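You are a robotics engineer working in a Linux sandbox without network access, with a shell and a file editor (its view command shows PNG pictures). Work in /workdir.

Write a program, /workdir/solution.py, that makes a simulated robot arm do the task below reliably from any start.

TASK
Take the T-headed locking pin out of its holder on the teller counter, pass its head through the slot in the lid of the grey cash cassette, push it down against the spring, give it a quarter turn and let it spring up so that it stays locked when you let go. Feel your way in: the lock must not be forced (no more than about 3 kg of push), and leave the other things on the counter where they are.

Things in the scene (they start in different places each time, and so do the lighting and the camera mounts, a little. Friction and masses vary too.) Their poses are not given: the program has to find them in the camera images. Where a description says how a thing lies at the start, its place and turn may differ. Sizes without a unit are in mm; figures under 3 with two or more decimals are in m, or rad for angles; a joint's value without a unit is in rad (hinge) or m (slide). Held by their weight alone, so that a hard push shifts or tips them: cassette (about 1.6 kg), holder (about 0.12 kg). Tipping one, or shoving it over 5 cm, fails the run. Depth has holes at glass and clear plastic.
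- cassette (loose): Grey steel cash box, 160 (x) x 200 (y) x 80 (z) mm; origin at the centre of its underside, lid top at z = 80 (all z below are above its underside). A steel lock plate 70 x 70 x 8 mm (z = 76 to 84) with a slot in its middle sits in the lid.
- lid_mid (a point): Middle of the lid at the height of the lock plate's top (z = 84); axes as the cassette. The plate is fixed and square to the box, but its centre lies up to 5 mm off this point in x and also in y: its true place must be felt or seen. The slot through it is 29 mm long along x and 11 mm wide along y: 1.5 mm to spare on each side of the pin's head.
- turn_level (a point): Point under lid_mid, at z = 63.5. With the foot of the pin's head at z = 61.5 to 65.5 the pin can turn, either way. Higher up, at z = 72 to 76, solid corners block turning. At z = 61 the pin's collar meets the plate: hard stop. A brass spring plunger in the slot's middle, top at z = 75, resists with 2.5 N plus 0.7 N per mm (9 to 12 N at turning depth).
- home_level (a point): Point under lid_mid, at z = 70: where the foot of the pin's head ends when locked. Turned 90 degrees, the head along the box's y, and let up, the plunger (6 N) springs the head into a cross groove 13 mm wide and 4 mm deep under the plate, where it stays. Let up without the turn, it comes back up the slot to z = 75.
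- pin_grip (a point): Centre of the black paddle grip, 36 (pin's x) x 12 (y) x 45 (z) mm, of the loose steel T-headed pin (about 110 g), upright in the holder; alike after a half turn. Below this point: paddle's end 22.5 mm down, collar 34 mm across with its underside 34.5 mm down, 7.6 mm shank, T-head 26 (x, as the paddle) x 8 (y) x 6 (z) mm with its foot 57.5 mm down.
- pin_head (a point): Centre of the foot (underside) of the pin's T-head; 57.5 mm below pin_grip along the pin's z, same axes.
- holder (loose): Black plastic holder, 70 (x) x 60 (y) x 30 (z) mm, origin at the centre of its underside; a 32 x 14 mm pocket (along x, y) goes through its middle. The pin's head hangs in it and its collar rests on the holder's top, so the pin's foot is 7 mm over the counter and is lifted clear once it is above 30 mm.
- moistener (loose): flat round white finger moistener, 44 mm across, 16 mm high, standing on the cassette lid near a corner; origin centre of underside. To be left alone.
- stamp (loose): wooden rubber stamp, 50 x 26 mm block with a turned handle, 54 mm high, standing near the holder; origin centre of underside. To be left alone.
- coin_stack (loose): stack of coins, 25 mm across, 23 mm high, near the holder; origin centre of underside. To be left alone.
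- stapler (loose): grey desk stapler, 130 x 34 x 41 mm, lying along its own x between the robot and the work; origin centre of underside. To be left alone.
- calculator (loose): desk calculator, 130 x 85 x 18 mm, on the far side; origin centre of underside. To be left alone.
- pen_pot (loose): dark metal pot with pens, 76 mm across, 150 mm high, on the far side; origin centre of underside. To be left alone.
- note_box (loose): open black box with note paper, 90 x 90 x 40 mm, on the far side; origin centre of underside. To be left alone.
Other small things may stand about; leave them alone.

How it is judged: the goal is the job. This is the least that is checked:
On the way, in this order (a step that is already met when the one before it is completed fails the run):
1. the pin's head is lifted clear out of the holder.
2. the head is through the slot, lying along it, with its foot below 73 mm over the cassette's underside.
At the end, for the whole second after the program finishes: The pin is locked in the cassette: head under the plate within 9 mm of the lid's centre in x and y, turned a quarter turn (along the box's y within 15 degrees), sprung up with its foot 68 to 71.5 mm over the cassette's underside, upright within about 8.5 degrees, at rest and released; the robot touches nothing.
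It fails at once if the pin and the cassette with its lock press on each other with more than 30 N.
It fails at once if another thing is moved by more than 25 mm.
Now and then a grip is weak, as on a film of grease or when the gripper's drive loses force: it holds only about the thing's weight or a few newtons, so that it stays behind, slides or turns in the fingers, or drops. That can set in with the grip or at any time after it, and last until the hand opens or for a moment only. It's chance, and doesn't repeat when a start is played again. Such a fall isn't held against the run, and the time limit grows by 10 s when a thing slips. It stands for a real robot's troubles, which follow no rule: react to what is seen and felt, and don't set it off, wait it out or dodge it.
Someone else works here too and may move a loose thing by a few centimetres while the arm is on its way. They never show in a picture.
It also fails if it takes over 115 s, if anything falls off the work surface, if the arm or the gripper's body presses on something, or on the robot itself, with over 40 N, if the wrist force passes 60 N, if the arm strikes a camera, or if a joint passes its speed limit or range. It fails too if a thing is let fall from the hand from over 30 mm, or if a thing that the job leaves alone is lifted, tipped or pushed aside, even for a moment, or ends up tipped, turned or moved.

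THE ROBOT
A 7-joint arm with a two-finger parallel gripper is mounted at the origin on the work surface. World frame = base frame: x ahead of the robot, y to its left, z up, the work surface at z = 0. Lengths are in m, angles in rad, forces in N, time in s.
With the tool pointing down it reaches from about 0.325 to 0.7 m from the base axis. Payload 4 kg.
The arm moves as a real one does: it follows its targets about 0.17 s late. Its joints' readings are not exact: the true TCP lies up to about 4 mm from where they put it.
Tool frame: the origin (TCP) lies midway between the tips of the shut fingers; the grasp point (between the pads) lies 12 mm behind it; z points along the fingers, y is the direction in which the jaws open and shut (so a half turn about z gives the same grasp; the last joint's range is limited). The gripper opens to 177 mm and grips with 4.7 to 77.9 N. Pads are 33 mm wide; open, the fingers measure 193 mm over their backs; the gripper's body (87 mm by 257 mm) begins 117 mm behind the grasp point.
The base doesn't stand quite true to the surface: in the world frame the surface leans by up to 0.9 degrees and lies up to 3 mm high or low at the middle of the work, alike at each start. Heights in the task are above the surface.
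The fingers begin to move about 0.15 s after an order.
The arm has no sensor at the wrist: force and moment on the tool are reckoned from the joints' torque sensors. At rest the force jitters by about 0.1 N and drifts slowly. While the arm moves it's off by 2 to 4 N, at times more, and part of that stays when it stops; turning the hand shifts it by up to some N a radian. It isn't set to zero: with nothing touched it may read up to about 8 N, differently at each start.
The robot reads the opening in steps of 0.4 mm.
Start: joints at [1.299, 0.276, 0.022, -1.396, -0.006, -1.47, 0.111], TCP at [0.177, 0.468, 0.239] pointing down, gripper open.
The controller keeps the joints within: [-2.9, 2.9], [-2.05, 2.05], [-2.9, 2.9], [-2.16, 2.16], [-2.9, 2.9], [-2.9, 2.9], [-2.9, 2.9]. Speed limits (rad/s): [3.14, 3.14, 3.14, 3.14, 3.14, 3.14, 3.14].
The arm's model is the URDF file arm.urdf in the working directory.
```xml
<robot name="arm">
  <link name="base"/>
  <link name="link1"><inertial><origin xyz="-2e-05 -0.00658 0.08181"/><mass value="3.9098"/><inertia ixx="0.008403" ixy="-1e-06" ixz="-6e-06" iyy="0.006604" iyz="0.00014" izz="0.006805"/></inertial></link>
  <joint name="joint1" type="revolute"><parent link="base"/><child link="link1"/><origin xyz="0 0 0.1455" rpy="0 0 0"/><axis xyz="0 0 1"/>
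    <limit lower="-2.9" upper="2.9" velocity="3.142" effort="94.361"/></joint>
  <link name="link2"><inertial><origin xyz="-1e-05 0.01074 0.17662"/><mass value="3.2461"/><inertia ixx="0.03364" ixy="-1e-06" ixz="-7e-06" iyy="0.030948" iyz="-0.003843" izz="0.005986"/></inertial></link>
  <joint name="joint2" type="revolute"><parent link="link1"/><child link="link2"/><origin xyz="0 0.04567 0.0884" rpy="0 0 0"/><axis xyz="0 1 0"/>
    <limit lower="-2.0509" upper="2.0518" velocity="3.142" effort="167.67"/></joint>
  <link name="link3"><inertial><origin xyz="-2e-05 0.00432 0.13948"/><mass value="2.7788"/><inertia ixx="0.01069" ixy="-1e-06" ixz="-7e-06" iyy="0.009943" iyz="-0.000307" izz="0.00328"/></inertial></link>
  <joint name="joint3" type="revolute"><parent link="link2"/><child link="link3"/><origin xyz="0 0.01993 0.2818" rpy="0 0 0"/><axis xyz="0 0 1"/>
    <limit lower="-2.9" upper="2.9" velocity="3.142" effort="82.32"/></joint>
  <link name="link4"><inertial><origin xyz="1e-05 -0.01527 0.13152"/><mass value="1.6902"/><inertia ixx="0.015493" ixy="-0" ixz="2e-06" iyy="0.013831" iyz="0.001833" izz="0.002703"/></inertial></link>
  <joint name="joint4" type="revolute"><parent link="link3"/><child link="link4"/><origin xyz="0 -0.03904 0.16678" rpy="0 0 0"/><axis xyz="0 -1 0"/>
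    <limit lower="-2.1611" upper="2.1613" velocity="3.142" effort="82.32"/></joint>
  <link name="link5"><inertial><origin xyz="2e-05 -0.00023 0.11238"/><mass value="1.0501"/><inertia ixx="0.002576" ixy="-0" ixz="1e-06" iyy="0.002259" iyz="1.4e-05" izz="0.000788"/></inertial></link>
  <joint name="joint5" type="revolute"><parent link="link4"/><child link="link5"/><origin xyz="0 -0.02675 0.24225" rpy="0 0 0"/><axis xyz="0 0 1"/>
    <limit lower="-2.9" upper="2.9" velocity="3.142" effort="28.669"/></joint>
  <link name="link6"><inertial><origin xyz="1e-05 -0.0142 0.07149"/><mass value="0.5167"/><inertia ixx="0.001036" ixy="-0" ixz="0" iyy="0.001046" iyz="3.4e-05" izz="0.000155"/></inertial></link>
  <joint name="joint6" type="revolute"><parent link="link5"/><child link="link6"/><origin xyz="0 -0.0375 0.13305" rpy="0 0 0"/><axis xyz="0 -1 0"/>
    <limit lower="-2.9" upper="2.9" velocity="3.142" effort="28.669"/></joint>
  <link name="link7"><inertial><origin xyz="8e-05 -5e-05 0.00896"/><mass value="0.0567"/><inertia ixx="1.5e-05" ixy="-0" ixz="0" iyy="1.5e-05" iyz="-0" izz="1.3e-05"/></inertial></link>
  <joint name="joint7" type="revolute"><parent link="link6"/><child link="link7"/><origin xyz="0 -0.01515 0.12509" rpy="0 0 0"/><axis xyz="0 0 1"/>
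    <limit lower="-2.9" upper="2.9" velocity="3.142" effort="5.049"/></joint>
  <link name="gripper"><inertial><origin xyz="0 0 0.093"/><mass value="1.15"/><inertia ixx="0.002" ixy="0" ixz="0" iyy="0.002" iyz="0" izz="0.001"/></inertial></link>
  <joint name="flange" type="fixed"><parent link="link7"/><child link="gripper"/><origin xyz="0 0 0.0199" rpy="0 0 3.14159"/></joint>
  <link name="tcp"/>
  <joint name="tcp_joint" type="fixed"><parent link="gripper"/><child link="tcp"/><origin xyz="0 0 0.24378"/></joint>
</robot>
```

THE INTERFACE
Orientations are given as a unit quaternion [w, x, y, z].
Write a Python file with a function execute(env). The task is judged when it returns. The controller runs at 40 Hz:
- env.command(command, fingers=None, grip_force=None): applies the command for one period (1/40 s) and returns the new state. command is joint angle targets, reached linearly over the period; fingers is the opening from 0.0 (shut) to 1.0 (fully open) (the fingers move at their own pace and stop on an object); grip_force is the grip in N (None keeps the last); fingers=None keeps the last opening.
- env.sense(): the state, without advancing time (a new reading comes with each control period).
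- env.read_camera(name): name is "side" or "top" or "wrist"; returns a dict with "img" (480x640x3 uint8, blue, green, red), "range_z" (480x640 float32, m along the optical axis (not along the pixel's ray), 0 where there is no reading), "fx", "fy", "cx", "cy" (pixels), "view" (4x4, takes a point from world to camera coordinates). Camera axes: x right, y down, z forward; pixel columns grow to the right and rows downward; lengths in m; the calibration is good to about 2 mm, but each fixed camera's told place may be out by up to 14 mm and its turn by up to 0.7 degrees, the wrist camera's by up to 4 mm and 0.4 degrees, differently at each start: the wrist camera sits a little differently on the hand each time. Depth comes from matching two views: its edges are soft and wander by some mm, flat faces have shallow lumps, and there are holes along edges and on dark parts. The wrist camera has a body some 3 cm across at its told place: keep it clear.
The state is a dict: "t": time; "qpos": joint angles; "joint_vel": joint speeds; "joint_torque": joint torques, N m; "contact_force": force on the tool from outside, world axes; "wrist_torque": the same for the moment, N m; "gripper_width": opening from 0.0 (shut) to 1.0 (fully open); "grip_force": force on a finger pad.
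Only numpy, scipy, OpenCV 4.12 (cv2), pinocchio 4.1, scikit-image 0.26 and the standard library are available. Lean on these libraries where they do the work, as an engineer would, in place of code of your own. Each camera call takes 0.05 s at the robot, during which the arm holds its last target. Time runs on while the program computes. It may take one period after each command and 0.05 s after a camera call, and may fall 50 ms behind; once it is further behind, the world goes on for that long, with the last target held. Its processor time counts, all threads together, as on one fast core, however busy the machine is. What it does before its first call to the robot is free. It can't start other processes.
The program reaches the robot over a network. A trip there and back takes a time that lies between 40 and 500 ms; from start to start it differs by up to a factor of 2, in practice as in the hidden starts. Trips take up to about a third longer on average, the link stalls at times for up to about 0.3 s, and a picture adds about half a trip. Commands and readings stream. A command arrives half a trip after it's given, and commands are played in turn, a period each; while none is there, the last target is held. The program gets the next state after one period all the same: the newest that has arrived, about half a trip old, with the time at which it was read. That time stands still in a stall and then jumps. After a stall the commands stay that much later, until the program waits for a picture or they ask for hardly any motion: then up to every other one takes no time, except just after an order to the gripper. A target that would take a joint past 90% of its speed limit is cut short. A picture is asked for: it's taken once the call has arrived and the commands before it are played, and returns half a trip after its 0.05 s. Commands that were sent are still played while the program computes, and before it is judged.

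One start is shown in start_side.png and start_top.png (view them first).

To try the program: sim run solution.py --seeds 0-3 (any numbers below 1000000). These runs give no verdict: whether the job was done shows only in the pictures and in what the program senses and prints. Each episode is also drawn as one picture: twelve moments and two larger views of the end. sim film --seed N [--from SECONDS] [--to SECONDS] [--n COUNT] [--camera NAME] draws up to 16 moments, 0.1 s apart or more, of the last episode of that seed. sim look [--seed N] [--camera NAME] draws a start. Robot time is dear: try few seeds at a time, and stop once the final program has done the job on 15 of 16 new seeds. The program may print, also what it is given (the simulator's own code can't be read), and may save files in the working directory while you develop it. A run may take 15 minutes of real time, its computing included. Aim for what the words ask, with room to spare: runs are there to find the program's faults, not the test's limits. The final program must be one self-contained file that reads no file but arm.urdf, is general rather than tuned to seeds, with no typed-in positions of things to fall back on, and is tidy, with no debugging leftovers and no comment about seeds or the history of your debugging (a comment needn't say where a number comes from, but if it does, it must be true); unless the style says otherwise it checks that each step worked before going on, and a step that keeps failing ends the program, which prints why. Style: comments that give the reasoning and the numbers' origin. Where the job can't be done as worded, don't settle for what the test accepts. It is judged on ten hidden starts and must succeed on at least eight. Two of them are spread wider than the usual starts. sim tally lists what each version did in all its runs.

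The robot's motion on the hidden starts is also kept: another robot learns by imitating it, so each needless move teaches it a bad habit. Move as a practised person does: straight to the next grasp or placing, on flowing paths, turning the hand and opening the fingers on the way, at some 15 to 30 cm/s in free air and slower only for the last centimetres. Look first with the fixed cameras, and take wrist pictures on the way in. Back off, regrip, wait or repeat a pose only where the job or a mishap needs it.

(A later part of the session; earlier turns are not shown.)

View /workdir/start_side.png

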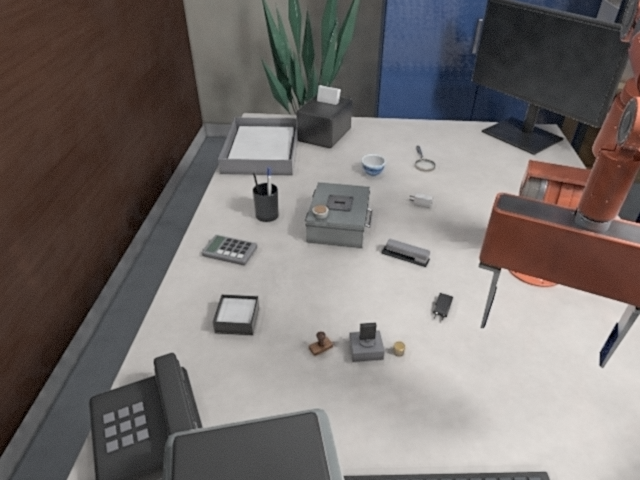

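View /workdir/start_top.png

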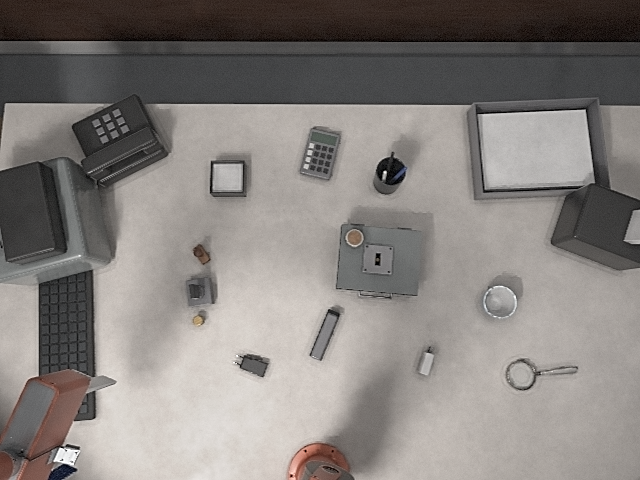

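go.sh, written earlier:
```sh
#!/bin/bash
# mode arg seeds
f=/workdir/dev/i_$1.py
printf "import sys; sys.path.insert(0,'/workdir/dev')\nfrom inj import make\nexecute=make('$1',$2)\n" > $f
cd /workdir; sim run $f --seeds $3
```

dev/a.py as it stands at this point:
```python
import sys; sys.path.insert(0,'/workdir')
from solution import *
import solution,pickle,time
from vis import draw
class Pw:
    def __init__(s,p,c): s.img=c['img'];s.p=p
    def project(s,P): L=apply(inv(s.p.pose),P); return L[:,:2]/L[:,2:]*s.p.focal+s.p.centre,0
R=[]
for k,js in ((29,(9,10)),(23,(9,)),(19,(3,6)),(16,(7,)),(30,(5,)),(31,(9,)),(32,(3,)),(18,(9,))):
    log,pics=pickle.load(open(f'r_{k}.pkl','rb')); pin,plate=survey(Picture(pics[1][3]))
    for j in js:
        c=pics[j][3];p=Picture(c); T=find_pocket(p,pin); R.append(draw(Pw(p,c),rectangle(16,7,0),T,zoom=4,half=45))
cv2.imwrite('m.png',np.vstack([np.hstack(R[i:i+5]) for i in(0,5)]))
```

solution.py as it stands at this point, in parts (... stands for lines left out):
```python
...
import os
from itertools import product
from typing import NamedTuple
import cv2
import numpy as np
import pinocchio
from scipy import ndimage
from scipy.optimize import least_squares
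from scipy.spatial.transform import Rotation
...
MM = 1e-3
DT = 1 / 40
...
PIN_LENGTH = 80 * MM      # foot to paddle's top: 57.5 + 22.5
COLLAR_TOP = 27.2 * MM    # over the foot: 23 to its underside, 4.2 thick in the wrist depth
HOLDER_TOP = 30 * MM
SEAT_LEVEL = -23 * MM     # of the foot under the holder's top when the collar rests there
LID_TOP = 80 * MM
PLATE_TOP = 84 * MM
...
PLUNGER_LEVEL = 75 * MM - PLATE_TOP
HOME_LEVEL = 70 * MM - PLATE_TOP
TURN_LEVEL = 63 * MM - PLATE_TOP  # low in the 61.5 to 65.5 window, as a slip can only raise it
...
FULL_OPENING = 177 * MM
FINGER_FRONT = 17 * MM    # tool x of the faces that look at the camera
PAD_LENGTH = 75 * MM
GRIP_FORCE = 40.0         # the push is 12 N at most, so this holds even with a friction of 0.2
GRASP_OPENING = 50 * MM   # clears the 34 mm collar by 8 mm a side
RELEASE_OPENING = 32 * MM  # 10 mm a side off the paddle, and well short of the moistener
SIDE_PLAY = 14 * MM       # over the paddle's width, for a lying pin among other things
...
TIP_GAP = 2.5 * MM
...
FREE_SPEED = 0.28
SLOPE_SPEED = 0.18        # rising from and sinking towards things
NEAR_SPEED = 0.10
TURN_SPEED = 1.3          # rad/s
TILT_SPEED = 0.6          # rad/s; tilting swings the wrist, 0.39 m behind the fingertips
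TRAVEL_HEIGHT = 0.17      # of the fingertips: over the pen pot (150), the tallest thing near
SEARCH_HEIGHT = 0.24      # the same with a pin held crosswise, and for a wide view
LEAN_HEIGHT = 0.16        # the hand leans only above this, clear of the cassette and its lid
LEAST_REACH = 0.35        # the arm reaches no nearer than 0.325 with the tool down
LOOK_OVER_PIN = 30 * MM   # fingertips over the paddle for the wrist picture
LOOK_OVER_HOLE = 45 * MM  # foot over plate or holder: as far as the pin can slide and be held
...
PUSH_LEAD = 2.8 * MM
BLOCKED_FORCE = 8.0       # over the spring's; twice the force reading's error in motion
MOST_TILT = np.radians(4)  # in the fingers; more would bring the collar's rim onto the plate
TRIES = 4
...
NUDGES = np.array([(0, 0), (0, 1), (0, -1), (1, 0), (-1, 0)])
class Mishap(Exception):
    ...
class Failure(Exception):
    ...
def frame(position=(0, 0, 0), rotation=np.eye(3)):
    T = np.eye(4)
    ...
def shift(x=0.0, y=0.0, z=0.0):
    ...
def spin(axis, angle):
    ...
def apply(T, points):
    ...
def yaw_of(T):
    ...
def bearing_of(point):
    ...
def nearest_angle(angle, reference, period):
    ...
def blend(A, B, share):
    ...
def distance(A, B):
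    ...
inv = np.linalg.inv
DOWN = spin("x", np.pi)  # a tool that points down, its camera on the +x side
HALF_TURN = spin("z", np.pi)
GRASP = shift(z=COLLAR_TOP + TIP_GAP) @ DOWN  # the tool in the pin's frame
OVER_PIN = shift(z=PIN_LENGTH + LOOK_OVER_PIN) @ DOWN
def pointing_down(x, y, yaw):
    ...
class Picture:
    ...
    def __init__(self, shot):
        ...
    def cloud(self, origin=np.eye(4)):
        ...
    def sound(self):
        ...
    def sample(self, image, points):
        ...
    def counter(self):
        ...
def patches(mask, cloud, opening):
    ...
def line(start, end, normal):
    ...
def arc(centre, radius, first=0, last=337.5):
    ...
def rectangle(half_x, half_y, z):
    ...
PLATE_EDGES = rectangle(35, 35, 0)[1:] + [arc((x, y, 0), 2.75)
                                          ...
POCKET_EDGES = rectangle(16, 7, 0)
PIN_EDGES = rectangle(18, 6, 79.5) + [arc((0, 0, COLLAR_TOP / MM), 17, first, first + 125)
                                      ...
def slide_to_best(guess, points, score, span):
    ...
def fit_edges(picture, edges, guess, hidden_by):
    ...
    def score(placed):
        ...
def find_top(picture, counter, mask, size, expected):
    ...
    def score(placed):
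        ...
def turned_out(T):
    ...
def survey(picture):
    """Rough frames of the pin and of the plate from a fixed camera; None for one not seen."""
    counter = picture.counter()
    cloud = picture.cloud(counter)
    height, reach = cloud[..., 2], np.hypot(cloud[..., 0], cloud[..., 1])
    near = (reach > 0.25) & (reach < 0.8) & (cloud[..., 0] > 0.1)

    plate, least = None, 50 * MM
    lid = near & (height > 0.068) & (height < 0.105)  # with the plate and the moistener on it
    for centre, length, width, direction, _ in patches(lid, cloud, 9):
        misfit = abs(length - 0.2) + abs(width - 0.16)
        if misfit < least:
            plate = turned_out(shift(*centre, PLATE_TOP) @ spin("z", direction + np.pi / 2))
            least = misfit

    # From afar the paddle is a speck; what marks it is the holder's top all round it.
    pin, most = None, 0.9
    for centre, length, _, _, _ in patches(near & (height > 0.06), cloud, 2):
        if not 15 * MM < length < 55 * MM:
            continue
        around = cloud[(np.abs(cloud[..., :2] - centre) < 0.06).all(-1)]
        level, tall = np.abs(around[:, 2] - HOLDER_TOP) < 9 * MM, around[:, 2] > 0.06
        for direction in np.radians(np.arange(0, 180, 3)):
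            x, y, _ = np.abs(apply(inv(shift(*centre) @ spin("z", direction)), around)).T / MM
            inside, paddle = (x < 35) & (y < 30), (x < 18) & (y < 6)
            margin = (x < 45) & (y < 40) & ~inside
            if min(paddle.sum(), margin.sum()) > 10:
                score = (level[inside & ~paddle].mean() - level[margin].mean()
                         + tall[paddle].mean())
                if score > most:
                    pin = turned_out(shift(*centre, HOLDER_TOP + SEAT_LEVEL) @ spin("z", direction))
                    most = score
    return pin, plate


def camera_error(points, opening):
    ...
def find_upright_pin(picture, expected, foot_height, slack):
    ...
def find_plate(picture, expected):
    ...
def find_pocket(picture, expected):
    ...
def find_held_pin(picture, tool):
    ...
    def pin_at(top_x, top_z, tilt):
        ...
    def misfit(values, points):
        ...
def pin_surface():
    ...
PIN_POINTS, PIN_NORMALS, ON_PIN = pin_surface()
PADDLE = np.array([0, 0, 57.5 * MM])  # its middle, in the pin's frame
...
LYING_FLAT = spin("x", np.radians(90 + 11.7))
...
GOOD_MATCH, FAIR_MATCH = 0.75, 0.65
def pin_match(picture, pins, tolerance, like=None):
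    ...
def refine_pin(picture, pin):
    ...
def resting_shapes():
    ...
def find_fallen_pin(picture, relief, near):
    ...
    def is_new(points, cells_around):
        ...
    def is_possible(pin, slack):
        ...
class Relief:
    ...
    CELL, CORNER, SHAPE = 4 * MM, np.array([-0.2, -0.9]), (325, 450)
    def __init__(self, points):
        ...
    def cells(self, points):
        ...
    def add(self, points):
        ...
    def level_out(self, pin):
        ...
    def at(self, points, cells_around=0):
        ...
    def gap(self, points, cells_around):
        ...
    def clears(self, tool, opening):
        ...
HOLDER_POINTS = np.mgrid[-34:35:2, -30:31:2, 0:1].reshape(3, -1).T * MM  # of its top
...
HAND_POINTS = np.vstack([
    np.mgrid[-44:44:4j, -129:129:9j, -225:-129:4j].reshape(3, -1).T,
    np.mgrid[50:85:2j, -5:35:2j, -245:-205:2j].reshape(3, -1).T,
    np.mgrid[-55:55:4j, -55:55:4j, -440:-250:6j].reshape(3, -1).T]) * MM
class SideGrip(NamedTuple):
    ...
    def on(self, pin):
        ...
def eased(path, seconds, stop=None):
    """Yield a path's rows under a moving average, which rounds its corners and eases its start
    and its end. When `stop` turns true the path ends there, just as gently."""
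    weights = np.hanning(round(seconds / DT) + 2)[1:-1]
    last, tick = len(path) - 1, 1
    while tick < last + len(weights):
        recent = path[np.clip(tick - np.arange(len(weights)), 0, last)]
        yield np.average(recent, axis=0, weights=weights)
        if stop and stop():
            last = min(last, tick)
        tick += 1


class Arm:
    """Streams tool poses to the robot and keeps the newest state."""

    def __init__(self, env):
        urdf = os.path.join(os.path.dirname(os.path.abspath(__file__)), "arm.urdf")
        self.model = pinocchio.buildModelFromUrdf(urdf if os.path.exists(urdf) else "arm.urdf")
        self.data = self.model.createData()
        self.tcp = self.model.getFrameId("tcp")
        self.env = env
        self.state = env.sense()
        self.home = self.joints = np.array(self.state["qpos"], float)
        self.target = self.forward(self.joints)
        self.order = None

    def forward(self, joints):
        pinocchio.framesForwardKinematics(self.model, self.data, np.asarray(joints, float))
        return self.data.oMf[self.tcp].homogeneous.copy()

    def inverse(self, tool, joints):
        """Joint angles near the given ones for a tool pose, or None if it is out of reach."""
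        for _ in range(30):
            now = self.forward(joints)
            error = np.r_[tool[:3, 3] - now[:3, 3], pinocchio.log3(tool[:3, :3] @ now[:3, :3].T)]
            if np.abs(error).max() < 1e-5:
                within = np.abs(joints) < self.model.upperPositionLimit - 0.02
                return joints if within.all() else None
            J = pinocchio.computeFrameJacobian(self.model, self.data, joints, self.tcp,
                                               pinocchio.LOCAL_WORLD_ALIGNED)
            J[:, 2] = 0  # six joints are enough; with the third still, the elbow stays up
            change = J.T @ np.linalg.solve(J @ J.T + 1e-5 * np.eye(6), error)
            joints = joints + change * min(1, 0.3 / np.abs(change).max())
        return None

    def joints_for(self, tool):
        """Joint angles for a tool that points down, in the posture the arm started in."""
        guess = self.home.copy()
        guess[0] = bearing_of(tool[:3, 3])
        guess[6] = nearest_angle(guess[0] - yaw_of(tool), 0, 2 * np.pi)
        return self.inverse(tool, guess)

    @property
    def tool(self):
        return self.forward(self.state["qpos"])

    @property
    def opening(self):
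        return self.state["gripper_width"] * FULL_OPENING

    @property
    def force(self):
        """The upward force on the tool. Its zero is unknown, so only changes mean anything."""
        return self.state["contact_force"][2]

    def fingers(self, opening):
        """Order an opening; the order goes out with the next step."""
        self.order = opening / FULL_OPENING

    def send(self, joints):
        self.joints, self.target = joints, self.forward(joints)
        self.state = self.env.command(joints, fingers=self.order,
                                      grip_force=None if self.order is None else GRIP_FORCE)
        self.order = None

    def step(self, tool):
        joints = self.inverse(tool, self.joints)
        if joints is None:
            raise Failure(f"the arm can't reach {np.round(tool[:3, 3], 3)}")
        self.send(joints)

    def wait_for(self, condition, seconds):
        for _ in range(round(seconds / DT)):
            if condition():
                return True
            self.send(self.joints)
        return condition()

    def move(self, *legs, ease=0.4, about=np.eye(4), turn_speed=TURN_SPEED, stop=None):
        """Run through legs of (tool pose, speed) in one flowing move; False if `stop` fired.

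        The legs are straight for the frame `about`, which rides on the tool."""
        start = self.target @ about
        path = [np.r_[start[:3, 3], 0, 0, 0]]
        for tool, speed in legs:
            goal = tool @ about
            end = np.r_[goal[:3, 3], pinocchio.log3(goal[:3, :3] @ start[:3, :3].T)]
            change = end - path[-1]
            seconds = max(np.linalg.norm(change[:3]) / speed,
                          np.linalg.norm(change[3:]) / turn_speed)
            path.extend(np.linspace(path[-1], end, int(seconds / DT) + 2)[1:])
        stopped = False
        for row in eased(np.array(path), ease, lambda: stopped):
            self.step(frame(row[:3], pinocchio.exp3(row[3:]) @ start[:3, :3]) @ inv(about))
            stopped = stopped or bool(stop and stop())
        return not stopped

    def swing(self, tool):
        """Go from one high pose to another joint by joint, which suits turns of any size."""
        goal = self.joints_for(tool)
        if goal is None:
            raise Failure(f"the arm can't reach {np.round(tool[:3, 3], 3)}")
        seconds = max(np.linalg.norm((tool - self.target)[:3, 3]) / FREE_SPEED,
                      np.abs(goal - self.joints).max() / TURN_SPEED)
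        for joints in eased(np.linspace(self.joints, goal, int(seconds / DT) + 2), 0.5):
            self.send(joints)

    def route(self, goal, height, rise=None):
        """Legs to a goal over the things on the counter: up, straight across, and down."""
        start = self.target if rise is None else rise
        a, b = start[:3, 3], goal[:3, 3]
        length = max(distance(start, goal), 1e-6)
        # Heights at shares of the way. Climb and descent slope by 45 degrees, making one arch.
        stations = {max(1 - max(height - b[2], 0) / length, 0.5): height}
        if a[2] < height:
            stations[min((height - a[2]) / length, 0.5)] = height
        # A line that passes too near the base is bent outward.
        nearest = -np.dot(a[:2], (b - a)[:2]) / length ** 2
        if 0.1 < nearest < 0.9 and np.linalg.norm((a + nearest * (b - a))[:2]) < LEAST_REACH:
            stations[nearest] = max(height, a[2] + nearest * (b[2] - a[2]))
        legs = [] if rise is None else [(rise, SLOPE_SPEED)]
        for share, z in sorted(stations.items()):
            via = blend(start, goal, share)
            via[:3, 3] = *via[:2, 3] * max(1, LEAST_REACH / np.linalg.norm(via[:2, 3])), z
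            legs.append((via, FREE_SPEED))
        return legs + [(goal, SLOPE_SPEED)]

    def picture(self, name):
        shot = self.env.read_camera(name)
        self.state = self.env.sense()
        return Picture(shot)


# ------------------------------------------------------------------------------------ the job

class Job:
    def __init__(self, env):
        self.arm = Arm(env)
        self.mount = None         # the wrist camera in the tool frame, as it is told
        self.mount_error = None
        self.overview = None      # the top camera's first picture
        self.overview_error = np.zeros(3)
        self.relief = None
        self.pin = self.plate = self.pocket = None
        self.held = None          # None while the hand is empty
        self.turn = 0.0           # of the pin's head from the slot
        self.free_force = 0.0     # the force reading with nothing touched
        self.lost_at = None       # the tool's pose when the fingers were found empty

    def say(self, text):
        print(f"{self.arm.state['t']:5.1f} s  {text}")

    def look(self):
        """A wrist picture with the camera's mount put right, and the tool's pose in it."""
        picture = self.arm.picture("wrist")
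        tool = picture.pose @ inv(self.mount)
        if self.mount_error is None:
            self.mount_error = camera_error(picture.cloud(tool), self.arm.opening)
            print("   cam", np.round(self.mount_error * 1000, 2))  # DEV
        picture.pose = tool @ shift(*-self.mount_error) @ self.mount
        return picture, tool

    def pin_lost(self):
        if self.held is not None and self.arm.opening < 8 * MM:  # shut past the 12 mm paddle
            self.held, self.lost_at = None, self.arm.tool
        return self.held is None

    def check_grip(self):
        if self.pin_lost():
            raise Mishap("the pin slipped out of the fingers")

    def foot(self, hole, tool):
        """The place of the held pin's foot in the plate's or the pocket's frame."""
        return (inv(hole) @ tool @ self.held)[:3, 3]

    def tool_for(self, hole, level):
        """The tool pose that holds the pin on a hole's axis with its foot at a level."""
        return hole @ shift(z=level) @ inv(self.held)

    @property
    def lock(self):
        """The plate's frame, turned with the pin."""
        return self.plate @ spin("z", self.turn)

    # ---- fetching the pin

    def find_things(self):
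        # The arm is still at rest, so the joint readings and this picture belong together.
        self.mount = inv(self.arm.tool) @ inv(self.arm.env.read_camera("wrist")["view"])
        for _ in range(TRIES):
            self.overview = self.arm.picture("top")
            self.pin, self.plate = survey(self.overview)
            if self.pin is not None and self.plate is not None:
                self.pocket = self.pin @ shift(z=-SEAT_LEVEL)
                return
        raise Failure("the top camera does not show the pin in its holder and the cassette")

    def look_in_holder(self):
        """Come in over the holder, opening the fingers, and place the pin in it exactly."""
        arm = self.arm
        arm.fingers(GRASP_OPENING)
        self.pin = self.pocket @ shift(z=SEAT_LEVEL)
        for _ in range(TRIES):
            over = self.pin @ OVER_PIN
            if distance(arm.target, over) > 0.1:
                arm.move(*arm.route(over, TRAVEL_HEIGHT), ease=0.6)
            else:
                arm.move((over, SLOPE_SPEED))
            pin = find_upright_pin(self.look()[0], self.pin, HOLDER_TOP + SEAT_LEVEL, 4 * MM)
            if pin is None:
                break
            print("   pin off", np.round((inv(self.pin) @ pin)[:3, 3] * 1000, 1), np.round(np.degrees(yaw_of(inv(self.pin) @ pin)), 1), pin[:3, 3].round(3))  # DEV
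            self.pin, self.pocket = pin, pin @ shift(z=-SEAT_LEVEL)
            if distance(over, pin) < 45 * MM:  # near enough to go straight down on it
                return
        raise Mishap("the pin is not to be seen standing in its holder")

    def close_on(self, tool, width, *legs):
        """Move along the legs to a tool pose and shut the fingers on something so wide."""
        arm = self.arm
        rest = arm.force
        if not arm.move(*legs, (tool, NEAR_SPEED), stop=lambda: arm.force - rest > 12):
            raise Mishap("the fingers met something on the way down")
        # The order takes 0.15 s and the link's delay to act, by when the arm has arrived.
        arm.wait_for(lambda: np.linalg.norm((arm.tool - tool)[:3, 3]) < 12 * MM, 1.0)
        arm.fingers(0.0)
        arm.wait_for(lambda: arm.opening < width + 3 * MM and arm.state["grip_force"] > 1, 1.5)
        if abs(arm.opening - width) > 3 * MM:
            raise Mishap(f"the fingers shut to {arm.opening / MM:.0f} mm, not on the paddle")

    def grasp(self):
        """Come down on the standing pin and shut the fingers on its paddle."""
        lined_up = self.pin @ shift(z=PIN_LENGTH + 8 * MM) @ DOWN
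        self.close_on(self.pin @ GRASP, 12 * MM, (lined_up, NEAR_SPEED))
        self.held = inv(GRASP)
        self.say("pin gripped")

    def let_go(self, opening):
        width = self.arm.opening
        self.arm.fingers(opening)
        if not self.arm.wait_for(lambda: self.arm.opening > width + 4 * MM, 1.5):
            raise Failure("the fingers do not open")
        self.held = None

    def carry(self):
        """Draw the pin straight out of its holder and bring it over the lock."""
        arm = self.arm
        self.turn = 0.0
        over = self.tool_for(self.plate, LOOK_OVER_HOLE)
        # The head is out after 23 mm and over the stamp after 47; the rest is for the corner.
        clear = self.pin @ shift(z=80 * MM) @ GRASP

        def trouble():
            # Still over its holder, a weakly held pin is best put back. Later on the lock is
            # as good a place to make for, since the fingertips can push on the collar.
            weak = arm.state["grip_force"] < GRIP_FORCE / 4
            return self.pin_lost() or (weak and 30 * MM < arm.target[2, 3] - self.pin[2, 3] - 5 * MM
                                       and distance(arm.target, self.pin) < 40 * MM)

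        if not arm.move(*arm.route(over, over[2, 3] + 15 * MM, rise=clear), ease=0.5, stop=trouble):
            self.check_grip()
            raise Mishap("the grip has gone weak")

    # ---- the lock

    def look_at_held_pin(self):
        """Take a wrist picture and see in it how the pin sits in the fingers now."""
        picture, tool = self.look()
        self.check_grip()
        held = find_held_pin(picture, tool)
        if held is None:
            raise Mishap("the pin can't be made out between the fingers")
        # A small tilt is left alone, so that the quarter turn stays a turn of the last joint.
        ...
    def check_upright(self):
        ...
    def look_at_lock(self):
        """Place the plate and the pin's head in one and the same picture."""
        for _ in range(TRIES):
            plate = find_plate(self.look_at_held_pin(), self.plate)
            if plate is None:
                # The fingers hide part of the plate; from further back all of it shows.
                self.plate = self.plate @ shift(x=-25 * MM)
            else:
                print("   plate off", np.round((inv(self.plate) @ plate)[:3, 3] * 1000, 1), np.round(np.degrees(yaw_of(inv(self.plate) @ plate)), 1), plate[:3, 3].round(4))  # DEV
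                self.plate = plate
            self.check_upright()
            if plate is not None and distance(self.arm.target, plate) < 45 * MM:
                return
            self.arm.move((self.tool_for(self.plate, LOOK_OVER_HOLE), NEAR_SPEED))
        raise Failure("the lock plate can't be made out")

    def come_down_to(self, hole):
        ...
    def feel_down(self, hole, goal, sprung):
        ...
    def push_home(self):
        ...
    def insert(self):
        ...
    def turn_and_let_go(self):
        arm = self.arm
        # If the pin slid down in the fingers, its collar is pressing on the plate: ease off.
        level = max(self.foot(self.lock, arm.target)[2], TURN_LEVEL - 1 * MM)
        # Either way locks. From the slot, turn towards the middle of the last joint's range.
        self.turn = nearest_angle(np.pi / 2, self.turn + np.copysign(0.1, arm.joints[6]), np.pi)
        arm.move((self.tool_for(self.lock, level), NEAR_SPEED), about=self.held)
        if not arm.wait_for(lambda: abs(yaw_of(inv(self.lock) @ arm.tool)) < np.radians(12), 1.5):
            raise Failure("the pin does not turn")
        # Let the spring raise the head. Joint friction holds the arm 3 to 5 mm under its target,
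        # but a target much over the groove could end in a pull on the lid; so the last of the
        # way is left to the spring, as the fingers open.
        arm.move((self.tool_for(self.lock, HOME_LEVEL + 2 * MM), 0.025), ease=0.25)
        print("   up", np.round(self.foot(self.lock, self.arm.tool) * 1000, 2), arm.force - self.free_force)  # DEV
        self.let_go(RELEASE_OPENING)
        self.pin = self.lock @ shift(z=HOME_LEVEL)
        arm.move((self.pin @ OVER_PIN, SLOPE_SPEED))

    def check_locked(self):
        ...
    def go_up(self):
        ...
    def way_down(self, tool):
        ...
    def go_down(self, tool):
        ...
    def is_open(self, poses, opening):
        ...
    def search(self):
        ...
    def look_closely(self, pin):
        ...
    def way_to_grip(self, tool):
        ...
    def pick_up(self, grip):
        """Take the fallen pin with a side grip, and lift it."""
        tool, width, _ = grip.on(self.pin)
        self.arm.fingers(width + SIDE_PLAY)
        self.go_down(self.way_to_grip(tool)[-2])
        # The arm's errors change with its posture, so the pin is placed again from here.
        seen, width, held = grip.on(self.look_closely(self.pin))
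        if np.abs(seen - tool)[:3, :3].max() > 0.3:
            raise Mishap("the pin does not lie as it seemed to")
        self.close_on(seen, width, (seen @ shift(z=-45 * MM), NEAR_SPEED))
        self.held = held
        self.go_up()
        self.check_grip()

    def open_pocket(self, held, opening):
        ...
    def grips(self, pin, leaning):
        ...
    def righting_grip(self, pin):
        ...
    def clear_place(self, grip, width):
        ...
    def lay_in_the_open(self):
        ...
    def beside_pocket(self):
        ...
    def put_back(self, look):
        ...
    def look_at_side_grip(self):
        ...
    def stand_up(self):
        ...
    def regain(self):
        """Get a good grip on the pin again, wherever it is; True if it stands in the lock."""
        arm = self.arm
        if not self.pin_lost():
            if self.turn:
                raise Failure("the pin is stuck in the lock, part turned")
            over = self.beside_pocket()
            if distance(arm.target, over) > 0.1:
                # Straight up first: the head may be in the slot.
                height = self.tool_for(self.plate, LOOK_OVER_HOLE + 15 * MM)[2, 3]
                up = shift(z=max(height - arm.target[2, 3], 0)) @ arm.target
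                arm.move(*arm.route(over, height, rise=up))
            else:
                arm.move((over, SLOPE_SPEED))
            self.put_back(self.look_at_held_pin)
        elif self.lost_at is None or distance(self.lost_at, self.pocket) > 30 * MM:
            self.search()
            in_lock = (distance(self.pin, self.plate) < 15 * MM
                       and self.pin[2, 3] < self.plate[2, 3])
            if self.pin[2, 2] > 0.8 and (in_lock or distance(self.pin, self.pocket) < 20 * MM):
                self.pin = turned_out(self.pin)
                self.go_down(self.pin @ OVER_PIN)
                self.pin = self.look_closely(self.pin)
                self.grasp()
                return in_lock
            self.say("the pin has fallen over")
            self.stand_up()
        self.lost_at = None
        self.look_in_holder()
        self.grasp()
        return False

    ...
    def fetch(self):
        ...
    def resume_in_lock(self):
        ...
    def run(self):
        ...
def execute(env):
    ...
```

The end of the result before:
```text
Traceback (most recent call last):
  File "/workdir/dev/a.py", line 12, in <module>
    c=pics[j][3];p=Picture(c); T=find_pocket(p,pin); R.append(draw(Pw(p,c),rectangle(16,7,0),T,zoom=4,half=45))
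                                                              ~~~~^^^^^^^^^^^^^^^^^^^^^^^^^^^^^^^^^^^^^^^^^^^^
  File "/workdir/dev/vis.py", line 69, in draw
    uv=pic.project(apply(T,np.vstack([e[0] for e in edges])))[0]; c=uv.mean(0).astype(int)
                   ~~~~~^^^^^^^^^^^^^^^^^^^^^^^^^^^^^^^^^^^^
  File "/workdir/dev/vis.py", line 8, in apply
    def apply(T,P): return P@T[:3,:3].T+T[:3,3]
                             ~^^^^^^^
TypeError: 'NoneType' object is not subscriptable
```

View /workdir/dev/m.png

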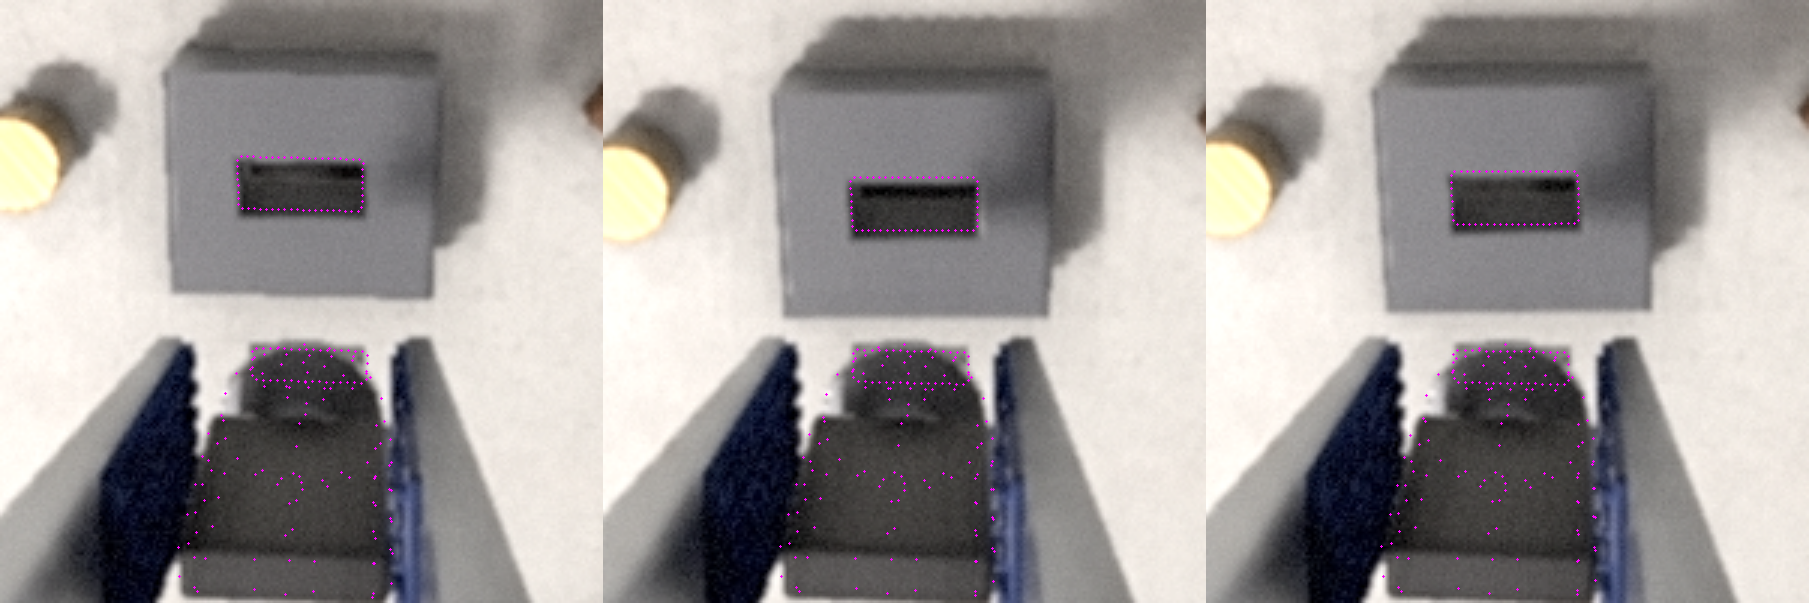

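```bash
cd /workdir/dev; sed -i 's/T=find_pocket(p,pin); R.append/T=find_pocket(p,pin); print(k,j,T is None,len(pics)); T=pin if T is None else T; R.append/; s/(31,(9,))/(31,(-5,))/' a.py; python3 a.py
```

View /workdir/dev/m.png

```text
29 9 False 13
29 10 False 13
23 9 False 13
19 3 False 7
19 6 False 7
16 7 False 12
30 5 False 10
31 -5 False 15
32 3 False 8
18 9 False 13
```

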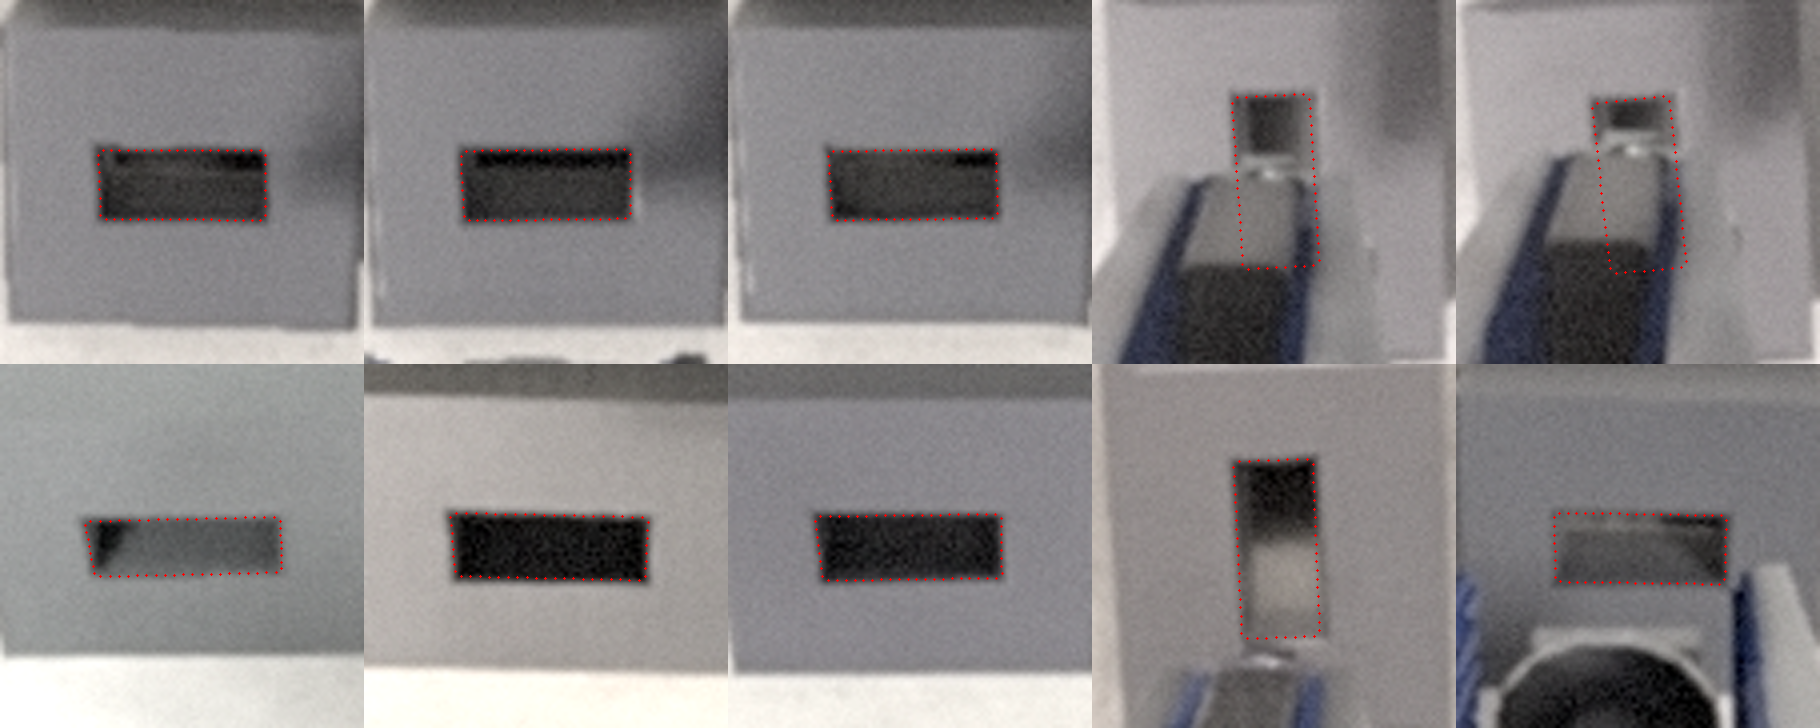

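```bash
cd /workdir; python3 - <<'E'
s=open('solution.py').read()
def rep(a,b):
    global s
    assert s.count(a)==1,(s.count(a),a)
    s=s.replace(a,b)
def between(a,b,new):
    global s
    i=s.index(a); j=s.index(b,i); s=s[:i]+new+s[j:]
between("    def look_in_holder","    def grasp(",'''    def look_in_holder(self):
        """Come in over the holder, opening the fingers, and place the pin in it exactly."""
        arm = self.arm
        arm.fingers(GRASP_OPENING)
        self.pin = arm.handier(self.pocket) @ shift(z=SEAT_LEVEL)
        over, misses = self.pin @ OVER_PIN, 0
        for _ in range(TRIES):
            if distance(arm.target, over) > 0.1:
                arm.move(*arm.route(over, TRAVEL_HEIGHT), ease=0.6)
            else:
                arm.move((over, SLOPE_SPEED))
            pin = find_upright_pin(self.look()[0], self.pin, HOLDER_TOP + SEAT_LEVEL, 4 * MM)
            if pin is None:
                misses += 1
                if misses > 1:
                    break
                # Someone may have moved it under a finger; from further back it shows.
                over = over @ shift(x=-60 * MM)
                continue
            print("   pin off", np.round((inv(self.pin) @ pin)[:3, 3] * 1000, 1), np.round(np.degrees(yaw_of(inv(self.pin) @ pin)), 1), pin[:3, 3].round(3))  # DEV
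            self.pin, self.pocket = pin, pin @ shift(z=-SEAT_LEVEL)
            x, y, _ = (inv(over) @ pin)[:3, 3]
            if -25 * MM < x < 45 * MM and abs(y) < 22 * MM:  # wholly in view between the fingers
                return
            over = pin @ OVER_PIN
        raise Mishap("the pin is not to be seen standing in its holder")

    def close_on(self, tool, width, lined_up):
        """Move by way of `lined_up` to a tool pose and shut the fingers on something so wide."""
        arm = self.arm
        rest, opening, self.lost_at = arm.force, arm.opening, tool
        if not arm.move((lined_up, NEAR_SPEED), (tool, NEAR_SPEED),
                        stop=lambda: arm.force - rest > 1.5 * BLOCKED_FORCE):
            raise Mishap("the fingers met something on the way down")
        # The order takes 0.15 s and the link's delay to act, by when the arm has arrived.
        arm.wait_for(lambda: np.linalg.norm((arm.tool - tool)[:3, 3]) < 7 * MM)
        arm.fingers(0.0)
        arm.wait_for(lambda: arm.opening < width + 3 * MM and arm.state["grip_force"] > 1)
        shut = arm.opening
        if abs(shut - width) > 3 * MM:
            self.let_go(opening)
            raise Mishap(f"the fingers shut to {shut / MM:.0f} mm, not on the paddle")

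''')
rep("12 * MM, (lined_up, NEAR_SPEED))","12 * MM, lined_up)")
rep("(seen @ shift(z=-45 * MM), NEAR_SPEED))","seen @ shift(z=-45 * MM))")
between("    def wait_for","    def move(",'''    def wait_for(self, condition):
        """Hold still until a condition is met; False if it isn't after 2 s, which is longer
        than the slowest trip, a stall and the fingers' travel together."""
        for _ in range(round(2.0 / DT)):
            if condition():
                return True
            self.send(self.joints)
        return condition()

''')
rep("width + 4 * MM, 1.5)","width + 4 * MM)")
rep("np.radians(12), 1.5)","np.radians(12))")
between("    def carry(","    # ---- the lock",'''    def carry(self):
        """Draw the pin straight out of its holder and bring it over the lock."""
        arm = self.arm
        self.plate, self.turn = arm.handier(self.plate), 0.0
        start, over = arm.target, self.tool_for(self.plate, LOOK_OVER_HOLE)
        # The head is out after 23 mm and over the stamp after 47; the rest is for the corner.
        clear = self.pin @ OVER_PIN

        def gone_weak():
            # Still over its holder, a weakly held pin is best put back. Later on the lock is
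            # as good a place to make for, since the fingertips can push on the collar.
            lifting = arm.target[2, 3] > start[2, 3] + 5 * MM and distance(arm.target, start) < 0.02
            return lifting and arm.state["grip_force"] < GRIP_FORCE / 4

        if arm.move(*arm.route(over, over[2, 3] + 15 * MM, rise=clear), ease=0.5,
                    stop=lambda: self.pin_lost() or gone_weak()):
            return
        if not self.pin_lost():  # over the holder it will show whether the pin has come along
            arm.move((clear, SLOPE_SPEED))
            arm.wait_for(lambda: self.pin_lost() or abs(arm.tool[2, 3] - clear[2, 3]) < 3 * MM)
        self.check_grip()
        raise Mishap("the grip has gone weak")

''')
rep('''    @property
    def tool(self):''','''    def handier(self, T):
        """Of a frame and its half turn, the one that the hand, turning the short way from where
        it is, can follow with its last joint nearer the middle of its range."""
        def last_joint(goal):
            swing = bearing_of(goal[:3, 3]) - bearing_of(self.target[:3, 3])
            turn = nearest_angle(yaw_of(goal) - yaw_of(self.target), 0, 2 * np.pi)
            return abs(self.joints[6] + swing - turn)

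        return min((T, T @ HALF_TURN), key=last_joint)

    @property
    def tool(self):''')
rep("distance(self.arm.target, plate) < 45 * MM","distance(self.arm.target, plate) < 25 * MM")
rep('''            if self.pin[2, 2] > 0.8 and (in_lock or distance(self.pin, self.pocket) < 20 * MM):
                self.pin = turned_out(self.pin)
                self.go_down(self.pin @ OVER_PIN)
                self.pin = self.look_closely(self.pin)
                self.grasp()
''','''            in_holder = distance(self.pin, self.pocket) < 20 * MM
            if self.pin[2, 2] > (0.8 if in_lock or in_holder else 0.995):  # it stands
                self.pin = turned_out(self.pin)
                self.go_down(self.pin @ OVER_PIN)
                self.pin = self.look_closely(self.pin)
                self.grasp()
''')
rep("(reach > 0.25) & (reach < 0.8)","(reach > 0.25) & (reach < 0.87)")
rep('''                    most = score''','''                    most = score
    print("   survey", round(most, 2), round(least * 1000, 1))  # DEV''')
open('solution.py','w').write(s)
s=open('dev/inj.py').read()
s=s.replace("            j.run()","""            if mode=='moved':
                ft=j.find_things
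                def f():
                    ft(); j.pin=j.pin@S.shift(*arg[0]); j.pocket=j.pocket@S.shift(*arg[0]); j.plate=j.plate@S.shift(*arg[1])@S.spin('z',.15)
                j.find_things=f
            j.run()""")
open('dev/inj.py','w').write(s)
E
cd dev; python3 - <<'E'
import sys; sys.path.insert(0,'/workdir')
from solution import *
import pickle
for k in (0,1,2,3,4,5,6,9,11,12,13,14,19,20,21,22,25,26,27,28,30,31,32,33,34):
    log,pics=pickle.load(open(f'r_{k}.pkl','rb')); survey(Picture([p for p in pics if p[0]=='top'][0][3]))
E
cd ..; (dev/go.sh drop 0.6 11; dev/go.sh moved "((0.01,-0.035),(0.045,0.02))" 26;  dev/go.sh moved "((0.04,0.02),(-0.02,-0.04))" 27 ) | grep -v "drawn\|1 run\|printed\|cam \["
```

```text
   survey 1.44 5.2
   survey 1.29 4.5
   survey 1.28 3.6
   survey 1.3 3.7
   survey 1.21 2.8
   survey 1.36 3.8
   survey 1.21 4.1
   survey 1.3 16.8
   survey 1.47 4.1
   survey 1.14 5.0
   survey 1.3 8.3
   survey 1.25 4.4
   survey 1.11 8.4
   survey 1.43 4.7
   survey 1.11 11.9
   survey 1.45 2.3
   survey 1.4 8.9
   survey 1.46 4.9
   survey 1.48 1.7
   survey 1.28 3.6
   survey 1.42 14.6
   survey 1.51 5.0
   survey 1.28 10.9
   survey 1.34 5.7
   survey 1.46 2.4
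seed 11: ran (62.36 s, 4.28 s of it while the program computed)
  peaks (forces smoothed over 0.04 s; joint_speed as a share of its limit): {'wrist_N': 9.28, 'joint_speed': 0.42}
       survey 1.25 4.4
       pin off [16.5 14.5  3.4] 2.2 [ 0.398 -0.24   0.01 ]
      7.3 s  pin gripped
       INJECT drop 9.2
     10.2 s  the pin slipped out of the fingers
       search [0.475 0.109] 0.6164226200763491 [0.477 0.114 0.003]
       search [ 0.445 -0.028] 0.6463006399185252 [0.475 0.114 0.003]
       search [0.51  0.265] 0.5963484878814918 [0.452 0.28  0.056]
       search [0.608 0.167] 0.6795545799747303 [0.476 0.112 0.003]
       search [0.368 0.167] 0.6787147997097714 [0.475 0.115 0.003]
     22.4 s  the pin has fallen over
       close 0.6939634125720886 [0.4765 0.1144 0.0032] [-0.4 14.7 75.3]
       side 0.7230742381477645 [ 2.7  1.1 -0.2] [-0.2 -2.2 -1.6]
       pocket [-1.4  2.2 -0.8]
     40.9 s  pin stood in its holder
       pin off [ 1.3 -0.5  0.8] -2.7 [ 0.399 -0.238  0.01 ]
     47.5 s  pin gripped
       held [ -0.27 -50.5    0.33] 790
       plate off [-6.7 -0.2 -0.7] 0.2 [0.5004 0.2473 0.0867]
       held [ -0.14 -52.76  -0.38] 889
       foot True [ -0.83   0.   -19.01] 9.078691001727353
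       held [ -0.24 -52.8   -0.12] 812
       foot True [ -0.52   0.04 -21.06] 10.305489464428586
     56.5 s  head through the slot, foot at 62.9 mm
       up [  0.27  -0.28 -20.96] 10.842573700844566
       plate2 [ 0.95  0.68 -0.05]
     60.7 s  pin let go: foot at 69.8 mm, turned 90 degrees, paddle 1.0 mm off the slot's middle
     60.7 s  locked
    saved 35
seed 26: ran (23.59 s, 0.43 s of it while the program computed)
  peaks (forces smoothed over 0.04 s; joint_speed as a share of its limit): {'wrist_N': 8.8, 'joint_speed': 0.41}
       survey 1.35 7.1
       pin off [ 9.1 46.3  1.6] -1.0 [ 0.607 -0.256  0.009]
       pin off [ 1.4  1.  -0.3] -2.4 [ 0.609 -0.256  0.008]
      9.6 s  pin gripped
       held [ -0.44 -50.54  -0.31] 872
       held [-4.700e-01 -5.055e+01 -2.000e-02] 862
       plate off [-13.  -17.4   1.8] -8.7 [0.5764 0.1722 0.0858]
       held [ -0.53 -50.64  -0.29] 808
       foot True [ -0.49  -0.06 -20.4 ] 10.200264058471397
     18.0 s  head through the slot, foot at 63.6 mm
       up [ -1.47  -0.91 -20.72] 11.751523807714646
       plate2 [ 0.03 -0.47  0.09]
     22.1 s  pin let go: foot at 69.8 mm, turned 90 degrees, paddle 0.5 mm off the slot's middle
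     22.1 s  locked
    saved 36
seed 27: ran (20.88 s, 0.36 s of it while the program computed)
  peaks (forces smoothed over 0.04 s; joint_speed as a share of its limit): {'wrist_N': 8.65, 'joint_speed': 0.41}
       survey 1.37 5.1
       pin off [-49.9 -13.3   3.1] 1.9 [0.475 0.093 0.01 ]
       pin off [-0.2  0.6  0.1] -0.2 [0.475 0.093 0.01 ]
      7.1 s  pin gripped
       held [ -0.67 -50.12   0.27] 853
       plate off [25.1 47.   2.1] -8.7 [ 0.6088 -0.0664  0.0861]
       held [ -0.14 -50.13   0.15] 742
       plate off [-0.  -0.1 -0.1] -0.1 [ 0.6087 -0.0665  0.086 ]
       held [-4.800e-01 -5.026e+01  2.000e-02] 825
       foot True [ -0.62   0.09 -20.53] 9.233434299740253
     15.1 s  head through the slot, foot at 63.5 mm
       up [ -0.69  -1.09 -20.47] 12.596983258930265
       plate2 [0.32 1.62 0.02]
     19.4 s  pin let go: foot at 69.6 mm, turned 89 degrees, paddle 2.5 mm off the slot's middle
     19.4 s  locked
    saved 37
```

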